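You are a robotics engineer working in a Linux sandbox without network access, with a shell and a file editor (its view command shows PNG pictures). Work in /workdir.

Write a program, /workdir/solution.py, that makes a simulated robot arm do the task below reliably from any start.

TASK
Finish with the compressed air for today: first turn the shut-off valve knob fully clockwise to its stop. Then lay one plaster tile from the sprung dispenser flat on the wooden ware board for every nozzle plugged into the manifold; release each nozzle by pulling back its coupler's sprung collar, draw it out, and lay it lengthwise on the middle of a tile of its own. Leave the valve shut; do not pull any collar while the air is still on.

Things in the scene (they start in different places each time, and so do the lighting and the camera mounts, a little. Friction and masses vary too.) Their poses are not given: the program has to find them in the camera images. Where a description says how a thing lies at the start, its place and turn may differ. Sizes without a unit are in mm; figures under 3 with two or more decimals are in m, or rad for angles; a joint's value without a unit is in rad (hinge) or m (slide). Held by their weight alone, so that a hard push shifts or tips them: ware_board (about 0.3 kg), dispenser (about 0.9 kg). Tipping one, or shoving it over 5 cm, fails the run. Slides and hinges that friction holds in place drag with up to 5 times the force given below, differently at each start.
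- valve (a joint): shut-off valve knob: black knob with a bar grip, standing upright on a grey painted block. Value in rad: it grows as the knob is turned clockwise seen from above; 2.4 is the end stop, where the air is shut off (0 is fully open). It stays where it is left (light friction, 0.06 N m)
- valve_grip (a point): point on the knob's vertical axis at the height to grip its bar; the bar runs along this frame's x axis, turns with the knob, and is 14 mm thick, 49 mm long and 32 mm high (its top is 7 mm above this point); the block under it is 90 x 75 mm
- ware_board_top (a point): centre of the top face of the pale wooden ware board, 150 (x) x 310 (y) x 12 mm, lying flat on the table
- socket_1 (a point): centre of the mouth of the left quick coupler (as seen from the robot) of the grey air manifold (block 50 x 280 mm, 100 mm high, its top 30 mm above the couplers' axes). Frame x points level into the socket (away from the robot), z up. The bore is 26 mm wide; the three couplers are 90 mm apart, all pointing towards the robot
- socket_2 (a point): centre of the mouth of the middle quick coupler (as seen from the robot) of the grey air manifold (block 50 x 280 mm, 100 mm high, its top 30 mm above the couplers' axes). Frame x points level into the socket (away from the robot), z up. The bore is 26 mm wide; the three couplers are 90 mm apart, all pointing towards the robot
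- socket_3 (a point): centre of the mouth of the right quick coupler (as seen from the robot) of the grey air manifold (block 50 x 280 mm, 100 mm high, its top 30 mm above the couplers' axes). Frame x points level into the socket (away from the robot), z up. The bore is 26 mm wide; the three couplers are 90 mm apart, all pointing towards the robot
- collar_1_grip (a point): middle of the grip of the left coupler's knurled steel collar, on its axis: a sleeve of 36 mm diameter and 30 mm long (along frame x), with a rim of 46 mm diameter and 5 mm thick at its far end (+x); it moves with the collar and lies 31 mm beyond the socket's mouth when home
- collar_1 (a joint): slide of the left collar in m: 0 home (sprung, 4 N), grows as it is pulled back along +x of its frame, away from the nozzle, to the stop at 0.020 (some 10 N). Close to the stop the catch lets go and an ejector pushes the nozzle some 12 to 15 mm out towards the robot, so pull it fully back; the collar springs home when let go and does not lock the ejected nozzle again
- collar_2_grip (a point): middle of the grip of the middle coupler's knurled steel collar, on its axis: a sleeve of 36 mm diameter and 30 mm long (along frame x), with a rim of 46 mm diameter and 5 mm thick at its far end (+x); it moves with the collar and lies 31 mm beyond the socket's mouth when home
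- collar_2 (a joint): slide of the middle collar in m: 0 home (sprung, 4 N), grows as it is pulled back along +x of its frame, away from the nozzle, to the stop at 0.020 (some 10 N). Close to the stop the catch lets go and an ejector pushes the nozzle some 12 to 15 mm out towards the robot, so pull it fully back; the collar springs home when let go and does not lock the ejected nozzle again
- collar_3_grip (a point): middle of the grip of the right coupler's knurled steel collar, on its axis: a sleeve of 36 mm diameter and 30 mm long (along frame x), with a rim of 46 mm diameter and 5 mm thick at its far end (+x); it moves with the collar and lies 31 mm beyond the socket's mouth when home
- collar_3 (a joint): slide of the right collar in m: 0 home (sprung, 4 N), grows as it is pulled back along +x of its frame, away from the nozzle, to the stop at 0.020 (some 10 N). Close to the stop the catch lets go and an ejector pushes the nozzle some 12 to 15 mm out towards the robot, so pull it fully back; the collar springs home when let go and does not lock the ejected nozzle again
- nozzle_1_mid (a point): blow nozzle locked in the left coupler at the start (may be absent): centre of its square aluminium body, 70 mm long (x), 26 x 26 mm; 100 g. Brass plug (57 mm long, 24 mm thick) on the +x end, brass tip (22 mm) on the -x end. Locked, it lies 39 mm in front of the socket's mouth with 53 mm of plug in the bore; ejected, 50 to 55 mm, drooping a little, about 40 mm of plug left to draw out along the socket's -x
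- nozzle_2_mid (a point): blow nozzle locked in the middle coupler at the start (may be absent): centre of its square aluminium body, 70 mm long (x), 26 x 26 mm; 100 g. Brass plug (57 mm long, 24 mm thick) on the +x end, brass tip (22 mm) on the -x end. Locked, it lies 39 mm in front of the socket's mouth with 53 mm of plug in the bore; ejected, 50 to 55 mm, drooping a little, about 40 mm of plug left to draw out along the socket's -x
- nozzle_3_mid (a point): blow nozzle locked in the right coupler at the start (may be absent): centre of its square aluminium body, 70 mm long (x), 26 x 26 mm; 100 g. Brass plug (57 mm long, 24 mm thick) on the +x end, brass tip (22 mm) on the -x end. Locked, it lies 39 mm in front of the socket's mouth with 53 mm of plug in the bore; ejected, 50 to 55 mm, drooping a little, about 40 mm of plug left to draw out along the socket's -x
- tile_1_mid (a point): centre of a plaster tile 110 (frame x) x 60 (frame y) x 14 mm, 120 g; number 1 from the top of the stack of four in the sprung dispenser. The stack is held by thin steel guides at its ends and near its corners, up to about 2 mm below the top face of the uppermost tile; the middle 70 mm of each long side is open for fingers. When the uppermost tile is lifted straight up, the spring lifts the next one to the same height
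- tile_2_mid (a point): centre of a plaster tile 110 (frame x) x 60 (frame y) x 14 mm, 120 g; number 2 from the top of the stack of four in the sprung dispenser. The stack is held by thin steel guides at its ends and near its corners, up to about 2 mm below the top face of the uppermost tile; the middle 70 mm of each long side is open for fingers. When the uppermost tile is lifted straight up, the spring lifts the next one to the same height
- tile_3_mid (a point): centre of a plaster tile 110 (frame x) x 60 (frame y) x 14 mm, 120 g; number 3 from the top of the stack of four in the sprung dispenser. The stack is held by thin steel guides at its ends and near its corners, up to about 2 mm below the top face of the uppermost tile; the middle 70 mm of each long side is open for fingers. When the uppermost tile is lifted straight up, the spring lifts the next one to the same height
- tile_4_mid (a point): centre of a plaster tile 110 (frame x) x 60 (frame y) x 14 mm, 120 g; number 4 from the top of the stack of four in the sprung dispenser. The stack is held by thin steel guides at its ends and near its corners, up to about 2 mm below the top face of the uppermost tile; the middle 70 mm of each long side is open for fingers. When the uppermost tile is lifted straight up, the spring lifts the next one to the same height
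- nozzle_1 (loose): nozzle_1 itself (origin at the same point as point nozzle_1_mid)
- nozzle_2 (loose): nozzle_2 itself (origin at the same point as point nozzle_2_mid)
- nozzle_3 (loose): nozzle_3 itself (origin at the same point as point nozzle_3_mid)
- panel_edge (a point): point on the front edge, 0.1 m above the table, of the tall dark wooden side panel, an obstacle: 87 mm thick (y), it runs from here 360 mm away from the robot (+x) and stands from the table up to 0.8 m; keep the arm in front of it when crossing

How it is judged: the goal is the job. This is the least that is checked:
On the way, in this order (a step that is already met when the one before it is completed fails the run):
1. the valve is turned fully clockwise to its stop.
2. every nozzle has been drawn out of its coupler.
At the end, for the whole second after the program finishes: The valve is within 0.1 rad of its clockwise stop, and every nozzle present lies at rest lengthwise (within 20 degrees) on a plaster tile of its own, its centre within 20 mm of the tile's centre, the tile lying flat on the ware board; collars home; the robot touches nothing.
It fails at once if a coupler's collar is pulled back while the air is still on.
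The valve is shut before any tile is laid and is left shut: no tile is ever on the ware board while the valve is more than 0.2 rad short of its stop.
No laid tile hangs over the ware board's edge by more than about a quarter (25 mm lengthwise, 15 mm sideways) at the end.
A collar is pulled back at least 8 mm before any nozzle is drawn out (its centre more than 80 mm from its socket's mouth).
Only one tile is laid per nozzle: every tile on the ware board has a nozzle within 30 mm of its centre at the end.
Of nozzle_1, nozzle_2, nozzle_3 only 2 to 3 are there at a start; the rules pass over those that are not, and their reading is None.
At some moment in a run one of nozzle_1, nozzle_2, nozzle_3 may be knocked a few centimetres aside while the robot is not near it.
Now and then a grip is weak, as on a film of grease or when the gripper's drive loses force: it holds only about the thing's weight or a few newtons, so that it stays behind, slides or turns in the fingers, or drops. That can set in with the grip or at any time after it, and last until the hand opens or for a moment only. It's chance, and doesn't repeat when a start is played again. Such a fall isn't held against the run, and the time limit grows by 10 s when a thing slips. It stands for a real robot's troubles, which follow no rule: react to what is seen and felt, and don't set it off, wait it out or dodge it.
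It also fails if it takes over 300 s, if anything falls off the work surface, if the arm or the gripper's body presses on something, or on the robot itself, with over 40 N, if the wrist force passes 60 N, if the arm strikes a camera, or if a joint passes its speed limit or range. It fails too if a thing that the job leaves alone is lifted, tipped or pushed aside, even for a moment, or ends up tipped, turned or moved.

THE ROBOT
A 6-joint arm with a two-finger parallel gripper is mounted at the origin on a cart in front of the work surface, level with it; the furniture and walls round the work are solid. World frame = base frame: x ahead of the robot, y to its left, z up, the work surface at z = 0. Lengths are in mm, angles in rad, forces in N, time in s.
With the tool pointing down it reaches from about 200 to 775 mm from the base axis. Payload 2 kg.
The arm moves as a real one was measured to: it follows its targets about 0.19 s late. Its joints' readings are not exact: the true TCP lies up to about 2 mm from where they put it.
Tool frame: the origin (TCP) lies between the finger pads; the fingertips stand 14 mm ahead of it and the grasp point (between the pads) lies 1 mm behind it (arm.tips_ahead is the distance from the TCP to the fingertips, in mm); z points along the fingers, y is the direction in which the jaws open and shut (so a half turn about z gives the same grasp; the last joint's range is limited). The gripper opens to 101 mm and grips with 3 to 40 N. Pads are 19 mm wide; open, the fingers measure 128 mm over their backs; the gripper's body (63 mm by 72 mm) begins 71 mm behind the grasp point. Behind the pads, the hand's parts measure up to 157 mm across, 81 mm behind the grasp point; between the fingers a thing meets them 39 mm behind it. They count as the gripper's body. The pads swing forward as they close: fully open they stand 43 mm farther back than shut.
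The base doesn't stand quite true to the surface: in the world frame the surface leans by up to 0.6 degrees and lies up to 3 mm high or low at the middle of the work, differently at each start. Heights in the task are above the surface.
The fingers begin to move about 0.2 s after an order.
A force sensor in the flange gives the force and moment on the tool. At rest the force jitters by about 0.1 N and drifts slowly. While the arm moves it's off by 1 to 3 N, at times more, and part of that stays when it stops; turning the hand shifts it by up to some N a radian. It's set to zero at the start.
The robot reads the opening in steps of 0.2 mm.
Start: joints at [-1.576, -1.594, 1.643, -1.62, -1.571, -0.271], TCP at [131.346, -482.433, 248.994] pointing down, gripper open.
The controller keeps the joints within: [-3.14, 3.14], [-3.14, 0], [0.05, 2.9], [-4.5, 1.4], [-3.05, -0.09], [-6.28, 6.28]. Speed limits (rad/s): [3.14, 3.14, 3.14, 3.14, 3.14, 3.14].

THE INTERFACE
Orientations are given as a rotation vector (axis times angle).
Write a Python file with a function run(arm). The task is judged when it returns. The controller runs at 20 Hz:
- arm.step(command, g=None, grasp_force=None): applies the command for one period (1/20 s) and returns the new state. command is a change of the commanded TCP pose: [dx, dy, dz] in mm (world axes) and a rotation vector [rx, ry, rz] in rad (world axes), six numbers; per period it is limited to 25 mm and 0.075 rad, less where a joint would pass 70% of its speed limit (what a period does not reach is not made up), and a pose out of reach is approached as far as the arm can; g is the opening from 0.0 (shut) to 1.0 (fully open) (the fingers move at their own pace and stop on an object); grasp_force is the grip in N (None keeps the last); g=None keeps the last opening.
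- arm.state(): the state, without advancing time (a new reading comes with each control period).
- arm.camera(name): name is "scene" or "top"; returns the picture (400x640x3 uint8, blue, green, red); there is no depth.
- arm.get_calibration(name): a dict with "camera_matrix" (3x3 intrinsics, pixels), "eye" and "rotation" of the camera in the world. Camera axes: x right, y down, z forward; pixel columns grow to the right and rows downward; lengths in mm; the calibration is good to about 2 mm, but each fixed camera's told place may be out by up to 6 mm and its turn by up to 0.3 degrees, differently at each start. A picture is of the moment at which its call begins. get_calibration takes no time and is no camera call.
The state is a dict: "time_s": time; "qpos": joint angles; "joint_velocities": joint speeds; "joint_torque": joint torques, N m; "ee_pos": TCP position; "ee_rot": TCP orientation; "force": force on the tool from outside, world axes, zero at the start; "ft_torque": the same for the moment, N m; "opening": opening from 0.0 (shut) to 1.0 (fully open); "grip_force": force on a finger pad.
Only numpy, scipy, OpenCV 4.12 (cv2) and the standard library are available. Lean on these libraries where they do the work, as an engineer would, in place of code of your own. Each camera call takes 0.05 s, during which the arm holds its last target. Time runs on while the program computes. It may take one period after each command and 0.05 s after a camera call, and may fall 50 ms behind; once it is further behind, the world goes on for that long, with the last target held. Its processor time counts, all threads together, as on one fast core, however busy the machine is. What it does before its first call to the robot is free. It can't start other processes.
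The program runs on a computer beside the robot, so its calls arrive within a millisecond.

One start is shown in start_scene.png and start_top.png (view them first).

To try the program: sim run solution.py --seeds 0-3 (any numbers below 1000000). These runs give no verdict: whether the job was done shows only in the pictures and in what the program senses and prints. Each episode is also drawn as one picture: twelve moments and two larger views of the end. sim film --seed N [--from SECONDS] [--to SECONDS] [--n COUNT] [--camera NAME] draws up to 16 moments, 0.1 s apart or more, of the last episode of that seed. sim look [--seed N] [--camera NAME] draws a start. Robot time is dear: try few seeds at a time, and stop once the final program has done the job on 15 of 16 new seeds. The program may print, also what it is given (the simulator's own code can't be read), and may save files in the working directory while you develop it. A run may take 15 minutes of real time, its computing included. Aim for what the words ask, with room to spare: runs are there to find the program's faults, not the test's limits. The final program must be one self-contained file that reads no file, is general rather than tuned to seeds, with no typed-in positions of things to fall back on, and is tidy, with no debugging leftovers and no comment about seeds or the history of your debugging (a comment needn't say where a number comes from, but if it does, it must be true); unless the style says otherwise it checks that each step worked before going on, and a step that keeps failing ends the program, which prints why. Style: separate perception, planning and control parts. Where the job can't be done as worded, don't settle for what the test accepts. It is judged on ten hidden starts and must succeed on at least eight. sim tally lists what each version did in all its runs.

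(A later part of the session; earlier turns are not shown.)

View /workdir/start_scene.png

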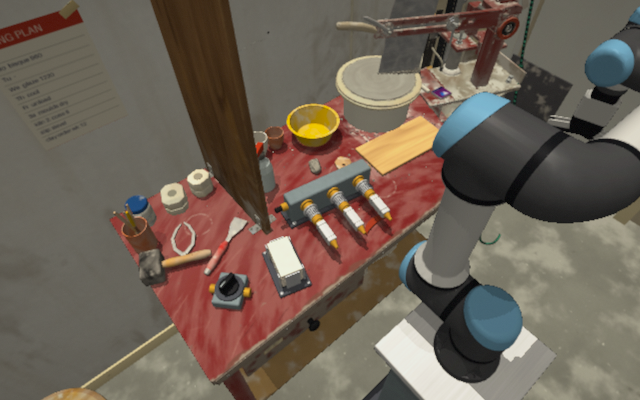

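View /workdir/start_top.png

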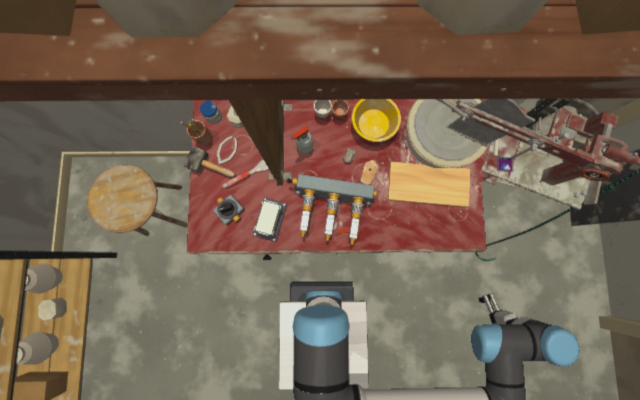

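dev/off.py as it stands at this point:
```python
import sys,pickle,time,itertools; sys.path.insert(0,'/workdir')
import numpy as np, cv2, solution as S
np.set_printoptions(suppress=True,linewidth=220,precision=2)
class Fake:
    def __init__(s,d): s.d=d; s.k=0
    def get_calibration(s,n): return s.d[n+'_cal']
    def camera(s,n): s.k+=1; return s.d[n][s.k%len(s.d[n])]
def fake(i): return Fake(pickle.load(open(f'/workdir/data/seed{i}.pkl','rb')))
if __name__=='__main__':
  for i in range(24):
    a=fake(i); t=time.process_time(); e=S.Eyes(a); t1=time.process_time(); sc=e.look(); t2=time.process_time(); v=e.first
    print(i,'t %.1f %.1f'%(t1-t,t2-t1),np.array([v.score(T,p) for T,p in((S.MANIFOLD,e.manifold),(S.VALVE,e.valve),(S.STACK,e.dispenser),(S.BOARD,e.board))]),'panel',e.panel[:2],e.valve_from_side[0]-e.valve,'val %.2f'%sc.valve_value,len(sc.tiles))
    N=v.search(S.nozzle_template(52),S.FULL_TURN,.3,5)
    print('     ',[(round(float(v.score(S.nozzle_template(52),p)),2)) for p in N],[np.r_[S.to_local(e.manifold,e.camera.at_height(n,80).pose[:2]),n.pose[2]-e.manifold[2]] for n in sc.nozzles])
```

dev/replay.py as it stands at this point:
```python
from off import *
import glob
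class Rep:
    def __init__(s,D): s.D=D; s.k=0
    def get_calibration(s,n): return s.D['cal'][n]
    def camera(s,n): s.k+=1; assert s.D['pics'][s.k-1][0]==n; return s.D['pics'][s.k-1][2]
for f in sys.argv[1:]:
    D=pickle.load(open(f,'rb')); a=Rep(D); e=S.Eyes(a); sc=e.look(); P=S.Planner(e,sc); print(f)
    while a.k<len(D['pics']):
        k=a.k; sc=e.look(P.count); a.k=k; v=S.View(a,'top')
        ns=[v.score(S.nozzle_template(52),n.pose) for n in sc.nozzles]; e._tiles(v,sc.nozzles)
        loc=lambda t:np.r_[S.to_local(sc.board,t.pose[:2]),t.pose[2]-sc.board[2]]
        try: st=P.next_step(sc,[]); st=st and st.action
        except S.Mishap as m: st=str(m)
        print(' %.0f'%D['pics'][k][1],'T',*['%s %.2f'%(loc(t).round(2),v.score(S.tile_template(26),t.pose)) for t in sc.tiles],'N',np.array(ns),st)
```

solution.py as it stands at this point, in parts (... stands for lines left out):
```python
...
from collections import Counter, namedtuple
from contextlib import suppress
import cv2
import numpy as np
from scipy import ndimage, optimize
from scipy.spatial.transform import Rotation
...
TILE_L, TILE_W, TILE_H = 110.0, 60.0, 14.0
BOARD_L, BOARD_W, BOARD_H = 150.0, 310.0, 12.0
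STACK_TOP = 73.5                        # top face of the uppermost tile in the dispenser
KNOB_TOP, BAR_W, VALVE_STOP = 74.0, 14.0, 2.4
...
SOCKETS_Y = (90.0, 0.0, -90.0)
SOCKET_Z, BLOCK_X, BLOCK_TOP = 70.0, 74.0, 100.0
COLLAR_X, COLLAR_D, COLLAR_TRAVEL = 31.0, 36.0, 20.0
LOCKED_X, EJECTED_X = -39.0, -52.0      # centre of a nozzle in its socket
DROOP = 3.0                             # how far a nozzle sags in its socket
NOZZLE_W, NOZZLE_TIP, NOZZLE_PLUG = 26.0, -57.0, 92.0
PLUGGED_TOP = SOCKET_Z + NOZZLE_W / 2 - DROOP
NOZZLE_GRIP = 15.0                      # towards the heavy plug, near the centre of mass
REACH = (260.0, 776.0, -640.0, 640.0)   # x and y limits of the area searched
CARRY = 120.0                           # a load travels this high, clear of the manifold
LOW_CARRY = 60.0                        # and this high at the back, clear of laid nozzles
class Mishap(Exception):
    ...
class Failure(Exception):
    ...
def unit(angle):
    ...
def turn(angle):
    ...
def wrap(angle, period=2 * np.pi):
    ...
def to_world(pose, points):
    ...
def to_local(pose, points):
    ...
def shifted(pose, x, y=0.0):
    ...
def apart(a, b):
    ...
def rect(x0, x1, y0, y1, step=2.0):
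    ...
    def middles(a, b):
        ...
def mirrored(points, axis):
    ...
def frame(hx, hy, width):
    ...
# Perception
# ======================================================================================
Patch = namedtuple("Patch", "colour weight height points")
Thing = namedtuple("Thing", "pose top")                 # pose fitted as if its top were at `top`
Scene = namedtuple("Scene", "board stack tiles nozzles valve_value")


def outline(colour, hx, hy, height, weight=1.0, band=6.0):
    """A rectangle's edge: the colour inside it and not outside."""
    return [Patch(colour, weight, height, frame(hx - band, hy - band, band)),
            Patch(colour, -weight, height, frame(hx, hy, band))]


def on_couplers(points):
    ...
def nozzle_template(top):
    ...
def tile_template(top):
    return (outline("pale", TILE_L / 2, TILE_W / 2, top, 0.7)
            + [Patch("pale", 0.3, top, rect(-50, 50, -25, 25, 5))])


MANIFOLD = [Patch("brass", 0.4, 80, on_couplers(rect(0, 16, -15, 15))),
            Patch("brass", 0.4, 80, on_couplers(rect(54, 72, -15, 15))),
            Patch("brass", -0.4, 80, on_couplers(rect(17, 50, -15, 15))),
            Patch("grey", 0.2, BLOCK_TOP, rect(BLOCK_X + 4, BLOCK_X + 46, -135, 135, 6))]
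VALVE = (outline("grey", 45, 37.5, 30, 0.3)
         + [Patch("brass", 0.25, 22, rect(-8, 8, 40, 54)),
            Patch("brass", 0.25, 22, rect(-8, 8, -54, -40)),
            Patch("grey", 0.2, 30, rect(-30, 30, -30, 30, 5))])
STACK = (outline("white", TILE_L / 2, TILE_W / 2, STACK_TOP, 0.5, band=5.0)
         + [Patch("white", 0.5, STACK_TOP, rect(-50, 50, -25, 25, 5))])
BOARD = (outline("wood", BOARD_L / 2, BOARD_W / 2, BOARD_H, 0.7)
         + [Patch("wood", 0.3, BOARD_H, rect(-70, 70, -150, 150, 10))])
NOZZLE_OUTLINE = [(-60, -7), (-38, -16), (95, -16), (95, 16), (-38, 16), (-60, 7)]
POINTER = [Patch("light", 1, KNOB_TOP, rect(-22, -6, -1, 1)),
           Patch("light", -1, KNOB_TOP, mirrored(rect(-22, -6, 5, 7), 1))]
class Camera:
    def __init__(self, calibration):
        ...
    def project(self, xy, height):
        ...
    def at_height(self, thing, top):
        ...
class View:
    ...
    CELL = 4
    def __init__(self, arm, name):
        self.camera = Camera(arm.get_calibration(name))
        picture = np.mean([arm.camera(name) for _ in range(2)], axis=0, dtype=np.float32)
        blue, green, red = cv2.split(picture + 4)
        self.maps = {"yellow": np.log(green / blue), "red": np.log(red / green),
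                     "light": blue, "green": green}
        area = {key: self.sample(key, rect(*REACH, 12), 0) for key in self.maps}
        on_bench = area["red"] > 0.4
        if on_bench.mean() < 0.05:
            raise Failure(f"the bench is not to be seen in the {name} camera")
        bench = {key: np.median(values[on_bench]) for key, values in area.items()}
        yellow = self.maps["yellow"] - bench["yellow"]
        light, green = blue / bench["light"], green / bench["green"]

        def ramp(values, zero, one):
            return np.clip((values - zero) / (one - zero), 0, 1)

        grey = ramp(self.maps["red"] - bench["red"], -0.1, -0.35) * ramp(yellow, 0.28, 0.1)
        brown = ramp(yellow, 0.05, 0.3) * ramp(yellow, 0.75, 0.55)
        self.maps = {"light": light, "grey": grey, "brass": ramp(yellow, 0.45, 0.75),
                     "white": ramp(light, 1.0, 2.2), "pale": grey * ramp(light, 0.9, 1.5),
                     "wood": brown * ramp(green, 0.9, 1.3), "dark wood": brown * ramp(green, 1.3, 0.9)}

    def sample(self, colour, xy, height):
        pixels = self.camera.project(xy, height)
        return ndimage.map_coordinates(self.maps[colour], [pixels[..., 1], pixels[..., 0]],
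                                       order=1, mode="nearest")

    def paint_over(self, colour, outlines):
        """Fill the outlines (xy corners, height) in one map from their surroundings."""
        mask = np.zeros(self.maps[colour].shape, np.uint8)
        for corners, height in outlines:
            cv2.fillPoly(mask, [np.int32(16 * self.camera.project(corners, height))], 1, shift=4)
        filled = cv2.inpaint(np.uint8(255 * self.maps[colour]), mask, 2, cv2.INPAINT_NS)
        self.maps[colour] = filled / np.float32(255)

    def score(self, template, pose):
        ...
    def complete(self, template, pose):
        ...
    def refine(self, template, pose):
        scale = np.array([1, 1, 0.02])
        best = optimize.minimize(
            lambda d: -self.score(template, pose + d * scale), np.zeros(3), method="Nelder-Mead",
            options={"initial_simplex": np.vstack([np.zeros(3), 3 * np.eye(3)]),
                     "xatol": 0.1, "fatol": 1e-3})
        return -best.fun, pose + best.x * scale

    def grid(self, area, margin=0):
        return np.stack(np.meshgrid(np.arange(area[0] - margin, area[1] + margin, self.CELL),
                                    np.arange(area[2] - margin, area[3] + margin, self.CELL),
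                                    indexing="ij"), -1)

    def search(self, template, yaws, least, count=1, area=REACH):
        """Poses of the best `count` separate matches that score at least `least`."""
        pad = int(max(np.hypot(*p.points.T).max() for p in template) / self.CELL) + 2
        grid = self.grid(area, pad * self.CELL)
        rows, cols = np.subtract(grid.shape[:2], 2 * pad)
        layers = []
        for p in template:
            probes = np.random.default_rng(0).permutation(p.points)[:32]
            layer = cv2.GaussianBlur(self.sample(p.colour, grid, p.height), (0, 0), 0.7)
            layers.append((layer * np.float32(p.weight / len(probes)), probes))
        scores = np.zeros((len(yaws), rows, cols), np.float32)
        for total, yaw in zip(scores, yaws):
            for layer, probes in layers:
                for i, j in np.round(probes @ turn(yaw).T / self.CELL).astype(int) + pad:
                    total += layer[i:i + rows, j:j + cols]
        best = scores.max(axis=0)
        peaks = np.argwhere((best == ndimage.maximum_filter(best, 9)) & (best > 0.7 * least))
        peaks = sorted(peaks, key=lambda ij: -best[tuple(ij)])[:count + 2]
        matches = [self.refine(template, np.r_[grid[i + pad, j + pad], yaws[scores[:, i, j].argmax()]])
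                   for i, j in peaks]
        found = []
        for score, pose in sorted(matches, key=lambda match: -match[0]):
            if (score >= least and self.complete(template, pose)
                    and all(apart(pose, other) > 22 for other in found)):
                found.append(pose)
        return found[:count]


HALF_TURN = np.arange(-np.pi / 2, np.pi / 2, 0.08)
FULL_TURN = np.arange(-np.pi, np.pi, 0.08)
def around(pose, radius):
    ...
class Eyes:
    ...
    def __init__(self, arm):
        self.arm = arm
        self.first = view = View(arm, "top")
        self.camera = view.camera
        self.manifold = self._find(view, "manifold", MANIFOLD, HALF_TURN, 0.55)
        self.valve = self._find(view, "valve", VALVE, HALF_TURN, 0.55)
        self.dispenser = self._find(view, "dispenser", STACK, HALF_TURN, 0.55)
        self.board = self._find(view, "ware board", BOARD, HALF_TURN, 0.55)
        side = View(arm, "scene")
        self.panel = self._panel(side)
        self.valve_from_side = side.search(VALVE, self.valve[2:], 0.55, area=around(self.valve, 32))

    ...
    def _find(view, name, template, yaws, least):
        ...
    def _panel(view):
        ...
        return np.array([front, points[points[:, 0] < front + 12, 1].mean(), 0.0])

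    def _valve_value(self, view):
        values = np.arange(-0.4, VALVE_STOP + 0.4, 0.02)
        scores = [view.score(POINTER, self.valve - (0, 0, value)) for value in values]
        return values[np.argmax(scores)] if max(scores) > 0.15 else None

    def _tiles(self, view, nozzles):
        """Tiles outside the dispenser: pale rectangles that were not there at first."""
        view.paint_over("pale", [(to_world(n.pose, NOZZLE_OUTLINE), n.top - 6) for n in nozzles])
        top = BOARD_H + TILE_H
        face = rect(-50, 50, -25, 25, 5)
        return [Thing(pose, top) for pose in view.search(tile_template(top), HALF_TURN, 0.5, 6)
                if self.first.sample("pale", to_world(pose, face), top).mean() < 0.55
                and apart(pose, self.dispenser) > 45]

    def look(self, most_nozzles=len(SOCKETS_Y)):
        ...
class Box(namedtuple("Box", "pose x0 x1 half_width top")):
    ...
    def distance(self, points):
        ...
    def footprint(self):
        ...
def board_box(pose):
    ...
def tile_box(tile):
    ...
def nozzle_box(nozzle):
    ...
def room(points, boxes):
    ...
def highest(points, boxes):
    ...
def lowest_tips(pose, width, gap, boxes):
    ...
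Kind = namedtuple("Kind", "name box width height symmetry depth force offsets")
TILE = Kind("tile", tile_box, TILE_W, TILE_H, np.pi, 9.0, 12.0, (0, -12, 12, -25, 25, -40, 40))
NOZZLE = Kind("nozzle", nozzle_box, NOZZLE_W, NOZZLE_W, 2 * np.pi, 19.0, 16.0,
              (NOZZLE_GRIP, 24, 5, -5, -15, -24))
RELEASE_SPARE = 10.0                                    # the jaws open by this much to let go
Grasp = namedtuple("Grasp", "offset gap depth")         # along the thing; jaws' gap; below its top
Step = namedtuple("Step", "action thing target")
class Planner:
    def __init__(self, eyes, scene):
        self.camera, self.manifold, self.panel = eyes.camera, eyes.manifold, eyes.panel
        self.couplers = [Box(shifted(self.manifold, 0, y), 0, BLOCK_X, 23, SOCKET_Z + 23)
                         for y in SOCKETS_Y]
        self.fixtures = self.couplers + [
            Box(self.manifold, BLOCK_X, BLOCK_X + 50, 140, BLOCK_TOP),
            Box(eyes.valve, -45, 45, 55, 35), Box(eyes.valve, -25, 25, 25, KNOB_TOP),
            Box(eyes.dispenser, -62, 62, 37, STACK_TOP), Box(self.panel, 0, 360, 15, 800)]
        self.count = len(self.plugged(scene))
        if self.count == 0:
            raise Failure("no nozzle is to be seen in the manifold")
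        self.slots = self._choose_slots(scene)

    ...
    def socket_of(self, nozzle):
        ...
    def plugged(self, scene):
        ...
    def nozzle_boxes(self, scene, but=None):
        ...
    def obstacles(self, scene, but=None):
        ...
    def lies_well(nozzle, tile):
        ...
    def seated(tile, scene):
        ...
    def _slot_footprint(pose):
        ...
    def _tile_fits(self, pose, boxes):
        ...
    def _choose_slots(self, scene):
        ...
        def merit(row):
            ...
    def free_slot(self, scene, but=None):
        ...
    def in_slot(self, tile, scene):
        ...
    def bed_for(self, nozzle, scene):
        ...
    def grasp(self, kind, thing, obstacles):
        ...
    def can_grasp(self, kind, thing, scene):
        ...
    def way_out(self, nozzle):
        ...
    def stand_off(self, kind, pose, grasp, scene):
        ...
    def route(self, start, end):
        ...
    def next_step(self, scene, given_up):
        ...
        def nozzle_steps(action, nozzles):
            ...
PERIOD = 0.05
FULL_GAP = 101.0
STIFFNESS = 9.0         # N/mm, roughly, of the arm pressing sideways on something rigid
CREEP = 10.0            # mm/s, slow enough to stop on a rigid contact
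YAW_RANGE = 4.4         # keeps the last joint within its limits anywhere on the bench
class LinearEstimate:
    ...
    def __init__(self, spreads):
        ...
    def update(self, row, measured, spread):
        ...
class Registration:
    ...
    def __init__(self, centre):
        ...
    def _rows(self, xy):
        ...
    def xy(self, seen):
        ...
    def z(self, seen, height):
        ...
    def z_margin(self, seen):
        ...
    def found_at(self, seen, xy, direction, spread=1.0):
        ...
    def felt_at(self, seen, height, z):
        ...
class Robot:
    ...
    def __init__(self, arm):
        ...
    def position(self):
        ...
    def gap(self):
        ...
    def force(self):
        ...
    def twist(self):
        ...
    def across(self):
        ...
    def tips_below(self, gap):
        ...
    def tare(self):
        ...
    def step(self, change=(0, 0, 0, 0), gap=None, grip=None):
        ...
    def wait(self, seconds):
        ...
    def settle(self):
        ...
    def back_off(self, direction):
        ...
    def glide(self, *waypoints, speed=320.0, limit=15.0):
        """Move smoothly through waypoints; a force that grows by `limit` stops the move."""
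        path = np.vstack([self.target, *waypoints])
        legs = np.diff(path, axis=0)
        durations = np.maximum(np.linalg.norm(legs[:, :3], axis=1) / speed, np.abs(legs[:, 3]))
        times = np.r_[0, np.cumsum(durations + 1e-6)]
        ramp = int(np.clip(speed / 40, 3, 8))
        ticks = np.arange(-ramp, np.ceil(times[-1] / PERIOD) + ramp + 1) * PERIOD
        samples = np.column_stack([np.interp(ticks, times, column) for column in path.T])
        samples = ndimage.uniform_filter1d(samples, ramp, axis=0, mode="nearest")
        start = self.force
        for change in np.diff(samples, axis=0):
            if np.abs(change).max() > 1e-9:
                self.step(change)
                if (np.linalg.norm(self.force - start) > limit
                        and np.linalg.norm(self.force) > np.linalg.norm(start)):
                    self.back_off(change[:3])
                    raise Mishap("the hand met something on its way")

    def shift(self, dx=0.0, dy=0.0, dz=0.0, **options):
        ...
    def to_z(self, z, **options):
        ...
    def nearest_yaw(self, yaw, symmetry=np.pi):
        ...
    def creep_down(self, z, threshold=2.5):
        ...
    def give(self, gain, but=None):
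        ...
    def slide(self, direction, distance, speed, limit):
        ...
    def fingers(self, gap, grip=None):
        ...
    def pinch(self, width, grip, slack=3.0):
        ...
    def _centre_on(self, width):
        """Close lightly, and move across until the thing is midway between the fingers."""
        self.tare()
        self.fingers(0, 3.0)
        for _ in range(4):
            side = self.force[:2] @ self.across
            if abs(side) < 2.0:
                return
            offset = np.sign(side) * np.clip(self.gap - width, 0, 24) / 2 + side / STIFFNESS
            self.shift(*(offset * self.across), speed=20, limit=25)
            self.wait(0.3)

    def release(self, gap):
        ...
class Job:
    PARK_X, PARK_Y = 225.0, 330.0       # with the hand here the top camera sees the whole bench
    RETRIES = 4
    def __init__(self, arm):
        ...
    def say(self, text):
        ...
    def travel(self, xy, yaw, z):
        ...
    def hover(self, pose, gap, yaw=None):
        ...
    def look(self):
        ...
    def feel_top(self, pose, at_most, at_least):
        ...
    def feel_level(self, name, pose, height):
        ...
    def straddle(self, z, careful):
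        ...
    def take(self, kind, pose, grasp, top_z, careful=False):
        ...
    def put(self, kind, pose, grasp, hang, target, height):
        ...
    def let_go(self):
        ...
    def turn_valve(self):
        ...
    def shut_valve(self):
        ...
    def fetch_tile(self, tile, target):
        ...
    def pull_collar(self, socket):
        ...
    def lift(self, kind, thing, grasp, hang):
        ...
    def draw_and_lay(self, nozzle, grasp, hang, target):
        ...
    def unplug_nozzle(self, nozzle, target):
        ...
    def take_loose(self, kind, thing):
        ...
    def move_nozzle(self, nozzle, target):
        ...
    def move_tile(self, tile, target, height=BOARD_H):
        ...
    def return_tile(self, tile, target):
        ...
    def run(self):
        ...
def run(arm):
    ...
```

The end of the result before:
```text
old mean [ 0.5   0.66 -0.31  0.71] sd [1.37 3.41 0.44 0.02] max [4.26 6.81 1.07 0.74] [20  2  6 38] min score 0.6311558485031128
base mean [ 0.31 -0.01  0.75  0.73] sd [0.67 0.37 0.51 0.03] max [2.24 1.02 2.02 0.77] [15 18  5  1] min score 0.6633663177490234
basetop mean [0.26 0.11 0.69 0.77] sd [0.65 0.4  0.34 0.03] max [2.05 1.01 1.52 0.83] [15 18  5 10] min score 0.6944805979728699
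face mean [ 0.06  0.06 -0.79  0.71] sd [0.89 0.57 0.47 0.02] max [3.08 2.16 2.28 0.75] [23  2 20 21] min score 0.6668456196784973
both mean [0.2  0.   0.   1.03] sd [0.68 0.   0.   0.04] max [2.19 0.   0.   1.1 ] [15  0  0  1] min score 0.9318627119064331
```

```bash
cd /workdir; python3 - <<'E'
s=open('solution.py').read()
def rep(a,b):
    global s
    assert s.count(a)==1,(s.count(a),a); s=s.replace(a,b)
def between(a,b,new):
    global s
    i=s.index(a); j=s.index(b,i); s=s[:i]+new+s[j:]
between("STACK = (outline","BOARD = (",'''STACK_FACE = Patch("white", 0.4, STACK_TOP, rect(-52, 52, -27, 27, 4))
DISPENSER = (outline("grey", 76, 47, 4, 0.5, band=5.0)              # base plate
             + outline("grey", 59, 34, STACK_TOP, 0.2, band=5.0)    # guides
             + [STACK_FACE])
TOP_TILE = outline("top tile", TILE_L / 2, TILE_W / 2, STACK_TOP, 0.5, band=5.0) + [STACK_FACE]
''')
rep('"brass": ramp(yellow, 0.45, 0.75)','"brass": ramp(yellow, 0.45, 0.65)')
rep('''        picture = np.mean([arm.camera(name) for _ in range(2)], axis=0, dtype=np.float32)
        blue, green, red = cv2.split(picture + 4)''','''        self.picture = 4 + np.mean([arm.camera(name) for _ in range(2)], axis=0, dtype=np.float32)
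        blue, green, red = cv2.split(self.picture)''')
rep('''
        def ramp(values, zero, one):
            return np.clip((values - zero) / (one - zero), 0, 1)

''','')
rep('''def outline(colour''','''def ramp(values, zero, one):
    return np.clip((values - zero) / (one - zero), 0, 1)


def outline(colour''')
rep('''        ramp = int(np.clip(speed / 40, 3, 8))
        ticks = np.arange(-ramp, np.ceil(times[-1] / PERIOD) + ramp + 1) * PERIOD''','''        blend = int(np.clip(speed / 40, 3, 8))
        ticks = np.arange(-blend, np.ceil(times[-1] / PERIOD) + blend + 1) * PERIOD''')
rep("uniform_filter1d(samples, ramp,","uniform_filter1d(samples, blend,")
rep('''    def paint_over(''','''    def learn(self, colour, xy, height):
        """Add a map of likeness to the colour seen at the given points."""
        cols, rows = np.int32(self.camera.project(xy, height).round()).T
        ratios = self.picture / np.median(self.picture[rows, cols], axis=0)
        self.maps[colour] = ramp(np.abs(ratios - 1).max(axis=-1), 0.22, 0.04)

    def paint_over(''')
rep('''    def search(self, template, yaws, least, count=1, area=REACH):
        """Poses of the best `count` separate matches that score at least `least`."""''','''    def search(self, template, yaws, least, count=1, area=REACH, accept=None):
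        """Poses of the best `count` separate matches that score at least `least`."""
        accept = accept or (lambda pose: self.complete(template, pose))''')
rep('''            if (score >= least and self.complete(template, pose)
                    and all(apart(pose, other) > 22 for other in found)):''','''            if score >= least and accept(pose) and all(apart(pose, other) > 22 for other in found):''')
rep("[:count + 2]","[:2 * count + 3]")
rep('"dispenser", STACK, HALF_TURN','"dispenser", DISPENSER, HALF_TURN')
between("    def _tiles(self","\n\n# =====",'''    def _top_tile(self, view):
        """The uppermost tile in the dispenser: in the guides, unless clearly seen out of them."""
        if view.score([STACK_FACE], self.dispenser) < 0.3 * STACK_FACE.weight:
            return None
        view.learn("top tile", to_world(self.dispenser, rect(-30, 30, -12, 12, 4)), STACK_TOP)
        in_guides = view.score(TOP_TILE, self.dispenser)
        askew = view.search(TOP_TILE, HALF_TURN, in_guides + 0.12, area=around(self.dispenser, 44))
        return Thing(askew[0] if askew else self.dispenser, STACK_TOP)

    def _nozzles(self, view, most):
        """A nozzle must show all its parts, or else be where there was nothing like it at first."""
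        top = BOARD_H + TILE_H + NOZZLE_W
        template = nozzle_template(top)

        def accept(pose):
            return (view.complete(template, pose)
                    or view.score(template, pose) > self.first.score(template, pose) + 0.35)
        return [Thing(pose, top) for pose in view.search(template, FULL_TURN, 0.5, most, accept=accept)]

    def _tiles(self, view, nozzles):
        """Tiles outside the dispenser: pale rectangles that were not there at first."""
        view.paint_over("pale", [(to_world(n.pose, NOZZLE_OUTLINE), n.top - 6) for n in nozzles])
        top = BOARD_H + TILE_H
        face = rect(-50, 50, -25, 25, 5)

        def accept(pose):
            return (self.first.sample("pale", to_world(pose, face), top).mean() < 0.55
                    and apart(pose, self.dispenser) > 45)
        return [Thing(pose, top) for pose in view.search(tile_template(top), HALF_TURN, 0.5, 4, accept=accept)]

    def look(self, most_nozzles=len(SOCKETS_Y)):
        view = View(self.arm, "top")
        self.board = view.follow(BOARD, self.board)
        self.dispenser = view.follow(DISPENSER, self.dispenser)
        nozzles = self._nozzles(view, most_nozzles)
        return Scene(self.board, self._top_tile(view), self._tiles(view, nozzles), nozzles,
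                     self._valve_value(view))
''')
rep('''    def grid(self''','''    def follow(self, template, pose):
        """The pose of a thing that may have been nudged."""
        score, found = self.refine(template, pose)
        return found if score > max(0.5, self.score(template, pose) + 0.02) else pose

    def grid(self''')
rep("Box(eyes.dispenser, -62, 62, 37, STACK_TOP), Box(self.panel, 0, 360, 15, 800)]","Box(eyes.dispenser, -75, 75, 46, 6), Box(eyes.dispenser, -62, 62, 37, STACK_TOP),\n            Box(self.panel, 0, 360, 15, 800)]")
rep("self.fingers(0, 3.0)","self.fingers(max(width - 12, 0), 3.0)      # no further: empty fingers swing far forward")
open('solution.py','w').write(s)
E
cd dev; cat > off3.py <<'E'
from off import *
from multiprocessing import Pool
def f(i):
    a=fake(i); t=time.process_time(); e=S.Eyes(a); sc=e.look(); t=time.process_time()-t; v=e.first; P=S.Planner(e,sc)
    return ' '.join(map(str,(i,'%.1f'%t,np.array([v.score(T,p) for T,p in((S.MANIFOLD,e.manifold),(S.VALVE,e.valve),(S.DISPENSER,e.dispenser),(S.BOARD,e.board))]),e.panel[:2].round(),len(e.valve_from_side),'v%.2f'%sc.valve_value,'askew' if sc.stack.pose is not e.dispenser else '',len(sc.tiles),len(sc.nozzles),['%d:%.0f'%P.socket_of(n) for n in P.plugged(sc)],'%.2f'%min(v.score(S.nozzle_template(52),n.pose) for n in sc.nozzles),'brass on board %.2f'%np.percentile(v.sample('brass',S.to_world(e.board,S.rect(-60,60,-145,-20,4)),12),95),[s[1] for s in P.slots],'%.0f'%min(S.room(P._slot_footprint(S.shifted(sc.board,*s)),P.fixtures) for s in P.slots),P.next_step(sc,[]).action)))
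for r in Pool(4).map(f,range(64)): print(r)
E
OMP_NUM_THREADS=1 OPENBLAS_NUM_THREADS=1 python3 off3.py; sed -i "s/'N',np.array(ns),st)/'N',np.array(ns),*[loc(n) for n in sc.nozzles if not P.socket_of(n)],'st',sc.stack.pose-d0,sc.stack.pose is e.dispenser,st)/; s/print(f)/print(f); d0=e.dispenser/" replay.py; python3 replay.py ../data/run_{834565968520,771576757599}.pkl
```

```text
0 2.1 [0.87 0.83 0.8  0.81] [592. 158.] 1 v0.52  0 3 ['2:-41', '1:-40', '0:-41'] 0.85 brass on board 0.00 [-102, 0, 102] 108 fetch tile
1 2.0 [0.85 0.83 0.8  0.82] [592. 165.] 1 v0.64  0 2 ['1:-40', '0:-41'] 0.83 brass on board 0.00 [-52, 50] 101 fetch tile
2 2.2 [0.88 0.85 0.79 0.8 ] [584. 171.] 1 v0.62  0 2 ['2:-41', '0:-41'] 0.84 brass on board 0.00 [-52, 50] 109 fetch tile
3 2.3 [0.84 0.83 0.79 0.78] [592. 162.] 1 v0.62  0 2 ['2:-41', '1:-41'] 0.82 brass on board 0.00 [-52, 50] 102 fetch tile
4 2.1 [0.88 0.85 0.78 0.81] [592. 161.] 1 v0.14  0 2 ['2:-41', '1:-40'] 0.88 brass on board 0.00 [-52, 50] 78 fetch tile
5 2.2 [0.89 0.89 0.72 0.81] [596. 162.] 1 v0.50  0 3 ['2:-40', '1:-40', '0:-40'] 0.89 brass on board 0.00 [-102, 0, 102] 70 fetch tile
6 2.1 [0.79 0.78 0.78 0.78] [600. 163.] 1 v0.36  0 3 ['2:-41', '1:-41', '0:-41'] 0.78 brass on board 0.00 [-102, 0, 102] 71 fetch tile
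7 2.2 [0.9  0.86 0.8  0.79] [588. 162.] 1 v0.74  0 2 ['2:-41', '0:-42'] 0.86 brass on board 0.00 [-112, -10] 25 fetch tile
8 2.0 [0.86 0.9  0.73 0.8 ] [600. 158.] 1 v0.62  0 2 ['2:-42', '1:-41'] 0.84 brass on board 0.00 [-52, 50] 126 fetch tile
9 2.2 [0.88 0.87 0.71 0.79] [588. 167.] 1 v0.72  0 3 ['2:-41', '1:-40', '0:-42'] 0.85 brass on board 0.00 [-114, -28, 58] 26 fetch tile
10 2.0 [0.86 0.81 0.83 0.82] [596. 163.] 1 v0.74  0 2 ['1:-40', '0:-41'] 0.84 brass on board 0.00 [-52, 50] 130 fetch tile
11 2.1 [0.86 0.87 0.77 0.8 ] [584. 162.] 1 v0.56  0 3 ['2:-40', '1:-40', '0:-39'] 0.82 brass on board 0.00 [-102, 0, 102] 70 fetch tile
12 2.2 [0.87 0.83 0.79 0.82] [592. 159.] 1 v0.80  0 3 ['2:-42', '1:-41', '0:-41'] 0.84 brass on board 0.00 [-102, 0, 102] 72 fetch tile
13 2.3 [0.82 0.83 0.77 0.79] [588. 162.] 1 v0.22  0 2 ['2:-41', '1:-42'] 0.83 brass on board 0.00 [-52, 50] 79 fetch tile
14 2.0 [0.9  0.83 0.78 0.81] [596. 167.] 1 v0.22  0 2 ['2:-41', '1:-41'] 0.87 brass on board 0.00 [-52, 50] 193 fetch tile
15 2.1 [0.86 0.86 0.76 0.81] [584. 162.] 1 v0.28  0 2 ['2:-41', '0:-41'] 0.82 brass on board 0.00 [-52, 50] 122 fetch tile
16 2.1 [0.9  0.88 0.78 0.78] [592. 167.] 1 v0.28  0 2 ['2:-41', '0:-41'] 0.87 brass on board 0.00 [-52, 50] 147 fetch tile
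17 2.1 [0.85 0.86 0.74 0.82] [596. 166.] 1 v0.60  0 2 ['2:-41', '0:-40'] 0.82 brass on board 0.00 [-52, 50] 83 fetch tile
18 2.1 [0.87 0.87 0.78 0.82] [592. 159.] 1 v0.68  0 2 ['2:-40', '0:-41'] 0.86 brass on board 0.00 [-52, 50] 164 fetch tile
19 2.2 [0.84 0.85 0.71 0.84] [584. 165.] 1 v0.48  0 3 ['2:-41', '1:-41', '0:-41'] 0.83 brass on board 0.00 [-102, 0, 102] 84 fetch tile
20 2.1 [0.81 0.82 0.76 0.73] [592. 156.] 1 v0.14  0 2 ['2:-40', '0:-41'] 0.81 brass on board 0.00 [-52, 50] 118 fetch tile
21 2.2 [0.83 0.85 0.72 0.8 ] [596. 161.] 1 v0.32  0 3 ['2:-41', '1:-42', '0:-40'] 0.81 brass on board 0.00 [-102, 0, 102] 84 fetch tile
22 1.9 [0.89 0.88 0.74 0.81] [584. 165.] 1 v0.26  0 3 ['2:-41', '1:-41', '0:-41'] 0.87 brass on board 0.00 [-102, 0, 102] 131 fetch tile
23 2.2 [0.86 0.84 0.75 0.73] [592. 158.] 1 v0.68  0 3 ['2:-42', '1:-42', '0:-42'] 0.85 brass on board 0.00 [-102, 0, 102] 19 fetch tile
24 2.2 [0.81 0.86 0.79 0.82] [592. 164.] 1 v0.34  0 3 ['2:-41', '1:-41', '0:-41'] 0.81 brass on board 0.00 [-102, 0, 102] 79 fetch tile
25 2.0 [0.76 0.82 0.78 0.79] [580. 158.] 1 v0.82  0 2 ['2:-40', '0:-40'] 0.80 brass on board 0.00 [-52, 50] 147 fetch tile
26 2.1 [0.82 0.84 0.74 0.81] [580. 173.] 1 v0.78  0 2 ['2:-41', '1:-41'] 0.83 brass on board 0.00 [-52, 50] 109 fetch tile
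27 2.1 [0.88 0.84 0.77 0.81] [592. 167.] 1 v0.36  0 2 ['2:-41', '0:-41'] 0.85 brass on board 0.00 [-52, 50] 90 fetch tile
28 2.1 [0.85 0.82 0.82 0.81] [588. 167.] 1 v0.56  0 3 ['2:-41', '1:-43', '0:-42'] 0.82 brass on board 0.00 [-102, 0, 102] 68 fetch tile
29 2.1 [0.87 0.87 0.77 0.81] [596. 156.] 1 v0.52  0 2 ['2:-41', '0:-41'] 0.86 brass on board 0.00 [-52, 50] 102 fetch tile
30 2.1 [0.84 0.83 0.71 0.84] [592. 163.] 1 v0.68  0 2 ['1:-41', '0:-40'] 0.81 brass on board 0.00 [-52, 50] 119 fetch tile
31 2.0 [0.86 0.82 0.79 0.77] [596. 159.] 1 v0.48  0 3 ['2:-42', '1:-41', '0:-42'] 0.83 brass on board 0.00 [-90, 0, 90] 51 fetch tile
32 2.1 [0.85 0.87 0.75 0.82] [588. 161.] 1 v0.30  0 2 ['2:-41', '0:-42'] 0.84 brass on board 0.00 [-52, 50] 99 fetch tile
33 2.1 [0.88 0.84 0.8  0.81] [592. 155.] 1 v0.16  0 3 ['2:-41', '1:-40', '0:-41'] 0.85 brass on board 0.00 [-102, 0, 102] 97 fetch tile
34 2.0 [0.81 0.86 0.79 0.8 ] [596. 162.] 1 v0.30  0 3 ['2:-40', '1:-40', '0:-41'] 0.78 brass on board 0.00 [-102, 0, 102] 46 fetch tile
35 2.2 [0.77 0.84 0.73 0.82] [592. 153.] 1 v0.62  0 3 ['2:-42', '1:-41', '0:-42'] 0.77 brass on board 0.00 [-102, 0, 102] 90 fetch tile
36 1.9 [0.83 0.84 0.78 0.8 ] [588. 165.] 1 v0.60  0 2 ['2:-41', '1:-41'] 0.79 brass on board 0.00 [-52, 50] 147 fetch tile
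37 1.9 [0.85 0.84 0.8  0.78] [596. 160.] 1 v0.94  0 2 ['2:-41', '1:-41'] 0.79 brass on board 0.00 [-52, 50] 105 fetch tile
38 2.1 [0.84 0.87 0.76 0.72] [588. 156.] 1 v0.50  0 3 ['2:-41', '1:-41', '0:-41'] 0.84 brass on board 0.00 [-116, -26, 64] 18 fetch tile
39 2.1 [0.86 0.86 0.71 0.81] [604. 155.] 1 v0.86  0 3 ['2:-41', '1:-40', '0:-41'] 0.86 brass on board 0.00 [-102, 0, 102] 48 fetch tile
40 2.0 [0.84 0.85 0.75 0.81] [592. 168.] 1 v0.82  0 2 ['1:-41', '0:-42'] 0.80 brass on board 0.00 [-52, 50] 136 fetch tile
41 2.2 [0.7  0.77 0.77 0.78] [592. 158.] 1 v0.54  0 1 ['1:-42'] 0.77 brass on board 0.00 [0] 236 fetch tile
42 2.2 [0.8  0.8  0.77 0.74] [596. 158.] 1 v0.18  0 3 ['2:-42', '1:-42', '0:-41'] 0.79 brass on board 0.00 [-108, -22, 64] 41 fetch tile
43 2.1 [0.88 0.86 0.79 0.77] [644. 144.] 1 v0.86  0 2 ['2:-41', '1:-40'] 0.82 brass on board 0.00 [-52, 50] 129 fetch tile
44 2.3 [0.85 0.82 0.82 0.8 ] [596. 161.] 1 v0.82  0 2 ['2:-40', '1:-40'] 0.83 brass on board 0.00 [-52, 50] 150 fetch tile
45 2.3 [0.85 0.85 0.81 0.77] [592. 167.] 1 v0.82  0 3 ['2:-41', '1:-41', '0:-42'] 0.81 brass on board 0.00 [-102, 0, 102] 102 fetch tile
46 2.1 [0.86 0.89 0.79 0.78] [588. 161.] 1 v0.36  0 3 ['2:-41', '1:-41', '0:-41'] 0.84 brass on board 0.00 [-102, 0, 102] 74 fetch tile
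47 2.1 [0.86 0.85 0.79 0.77] [592. 162.] 1 v0.88  0 3 ['2:-42', '1:-42', '0:-41'] 0.86 brass on board 0.00 [-102, 0, 102] 96 fetch tile
48 1.9 [0.86 0.87 0.78 0.77] [588. 159.] 1 v0.60  0 3 ['2:-41', '1:-40', '0:-41'] 0.83 brass on board 0.00 [-104, -2, 100] 17 fetch tile
49 2.0 [0.81 0.85 0.8  0.82] [592. 166.] 1 v0.80  0 2 ['2:-41', '1:-41'] 0.82 brass on board 0.00 [-52, 50] 144 fetch tile
50 2.1 [0.82 0.82 0.79 0.82] [592. 164.] 1 v0.40  0 2 ['2:-41', '0:-40'] 0.80 brass on board 0.00 [-52, 50] 131 fetch tile
51 1.9 [0.9  0.88 0.81 0.8 ] [584. 161.] 1 v0.50  0 2 ['1:-40', '0:-42'] 0.87 brass on board 0.00 [-52, 50] 132 fetch tile
52 2.1 [0.85 0.83 0.82 0.8 ] [592. 157.] 1 v0.44  0 3 ['2:-40', '1:-40', '0:-40'] 0.82 brass on board 0.00 [-102, 0, 102] 80 fetch tile
53 2.2 [0.88 0.87 0.73 0.78] [592. 169.] 1 v0.72  0 2 ['2:-42', '0:-41'] 0.82 brass on board 0.00 [-76, 26] 43 fetch tile
54 2.3 [0.78 0.85 0.72 0.81] [588. 155.] 1 v0.92  0 2 ['2:-41', '0:-41'] 0.74 brass on board 0.00 [-52, 50] 122 fetch tile
55 2.3 [0.89 0.85 0.8  0.82] [596. 163.] 1 v0.74  0 2 ['2:-40', '1:-41'] 0.87 brass on board 0.00 [-52, 50] 135 fetch tile
56 2.3 [0.87 0.86 0.79 0.77] [596. 162.] 1 v0.34  0 3 ['2:-40', '1:-40', '0:-40'] 0.85 brass on board 0.00 [-102, 0, 102] 121 fetch tile
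57 2.0 [0.85 0.88 0.79 0.82] [584. 158.] 1 v0.36  0 3 ['2:-40', '1:-41', '0:-41'] 0.84 brass on board 0.00 [-102, 0, 102] 86 fetch tile
58 2.1 [0.77 0.84 0.69 0.82] [588. 159.] 1 v0.82  0 2 ['1:-40', '0:-40'] 0.80 brass on board 0.00 [-52, 50] 154 fetch tile
59 2.0 [0.86 0.85 0.8  0.79] [588. 162.] 1 v0.32  0 3 ['2:-41', '1:-41', '0:-40'] 0.82 brass on board 0.00 [-102, 0, 102] 83 fetch tile
60 2.1 [0.83 0.81 0.77 0.8 ] [596. 159.] 1 v0.34  0 2 ['1:-40', '0:-40'] 0.79 brass on board 0.00 [-52, 50] 155 fetch tile
61 2.4 [0.83 0.86 0.76 0.83] [592. 159.] 1 v0.76  0 3 ['2:-41', '1:-40', '0:-41'] 0.83 brass on board 0.00 [-102, 0, 102] 80 fetch tile
62 2.2 [0.87 0.88 0.7  0.82] [592. 160.] 1 v0.50  0 3 ['2:-41', '1:-41', '0:-41'] 0.87 brass on board 0.00 [-102, 0, 102] 84 fetch tile
63 2.2 [0.83 0.85 0.79 0.77] [596. 159.] 1 v0.24  0 3 ['2:-42', '1:-40', '0:-41'] 0.79 brass on board 0.00 [-102, 0, 102] 74 fetch tile
../data/run_834565968520.pkl
 18 T N [0.83 0.81] st [0. 0. 0.] True fetch tile
 28 T N [0.83 0.81] st [0. 0. 0.] True fetch tile
 35 T N [0.83 0.81] st [0. 0. 0.] True fetch tile
 42 T N [0.83 0.81] st [-0.34 -1.4  -0.01] True fetch tile
 58 T [ -7.82 -55.54  -0.  ] 0.70 N [0.83 0.81] st [-0.34 -1.4  -0.01] True fetch tile
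 69 T [-25.86 602.35  -0.84] 0.73 [ -7.8  -55.59  -0.01] 0.71 N [0.82 0.81] st [-1.8  -4.51 -0.01] False move tile
 100 T [-3.41 49.89 -0.07] 0.73 [ -7.74 -55.87  -0.  ] 0.69 N [0.83 0.81] st [3.74 3.15 0.12] True unplug nozzle
 139 T [-3.56 49.9  -0.07] 0.73 [ -7.01 -56.51  -0.02] 0.53 N [0.81] st [3.74 3.15 0.12] True unplug nozzle
 171 T [-3.42 49.77 -0.07] 0.71 N [] st [3.74 3.15 0.12] True fetch tile
 196 T [-3.46 49.8  -0.07] 0.72 [-112.41  -48.27   -0.36] 0.66 N [] st [3.74 3.15 0.12] True move tile
 213 T [-7.15 50.82 -0.05] 0.69 N [0.57] [26.37 13.93 -2.17] st [3.74 3.15 0.12] True move nozzle
../data/run_771576757599.pkl
 17 T N [0.88 0.82] st [0. 0. 0.] True fetch tile
 29 T N [0.87 0.82] st [0. 0. 0.] True fetch tile
 48 T [-44.76 -70.96   0.16] 0.76 N [0.86 0.82] st [0. 0. 0.] True move tile
 71 T [ -7.32 -52.41  -0.  ] 0.78 N [0.86 0.83] st [0. 0. 0.] True fetch tile
 94 T [-8.16 49.22  0.01] 0.80 [ -7.32 -52.41  -0.  ] 0.78 N [0.87 0.82] st [0. 0. 0.] True unplug nozzle
 122 T [-7.44 49.24  0.01] 0.80 [ -7.33 -52.4   -0.  ] 0.78 N [0.96 0.82] [-116.25  112.13    1.27] st [0. 0. 0.] True move nozzle
 145 T [ -7.36 -52.4   -0.  ] 0.78 [-7.42 49.24  0.01] 0.74 N [0.84 0.82] [-5.51 48.53 -3.14] st [0. 0. 0.] True unplug nozzle
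 177 T [-7.65 49.19  0.01] 0.75 [ -7.75 -52.38  -0.  ] 0.72 N [0.88 0.83] [ -0.84 -52.36   3.14] [-5.53 49.04 -3.15] st [0. 0. 0.] True None
 178 T [-7.56 49.22  0.01] 0.75 [ -7.82 -52.4   -0.  ] 0.72 N [0.88 0.84] [ -0.82 -52.36   3.14] [-5.58 48.49 -3.14] st [0. 0. 0.] True None
```

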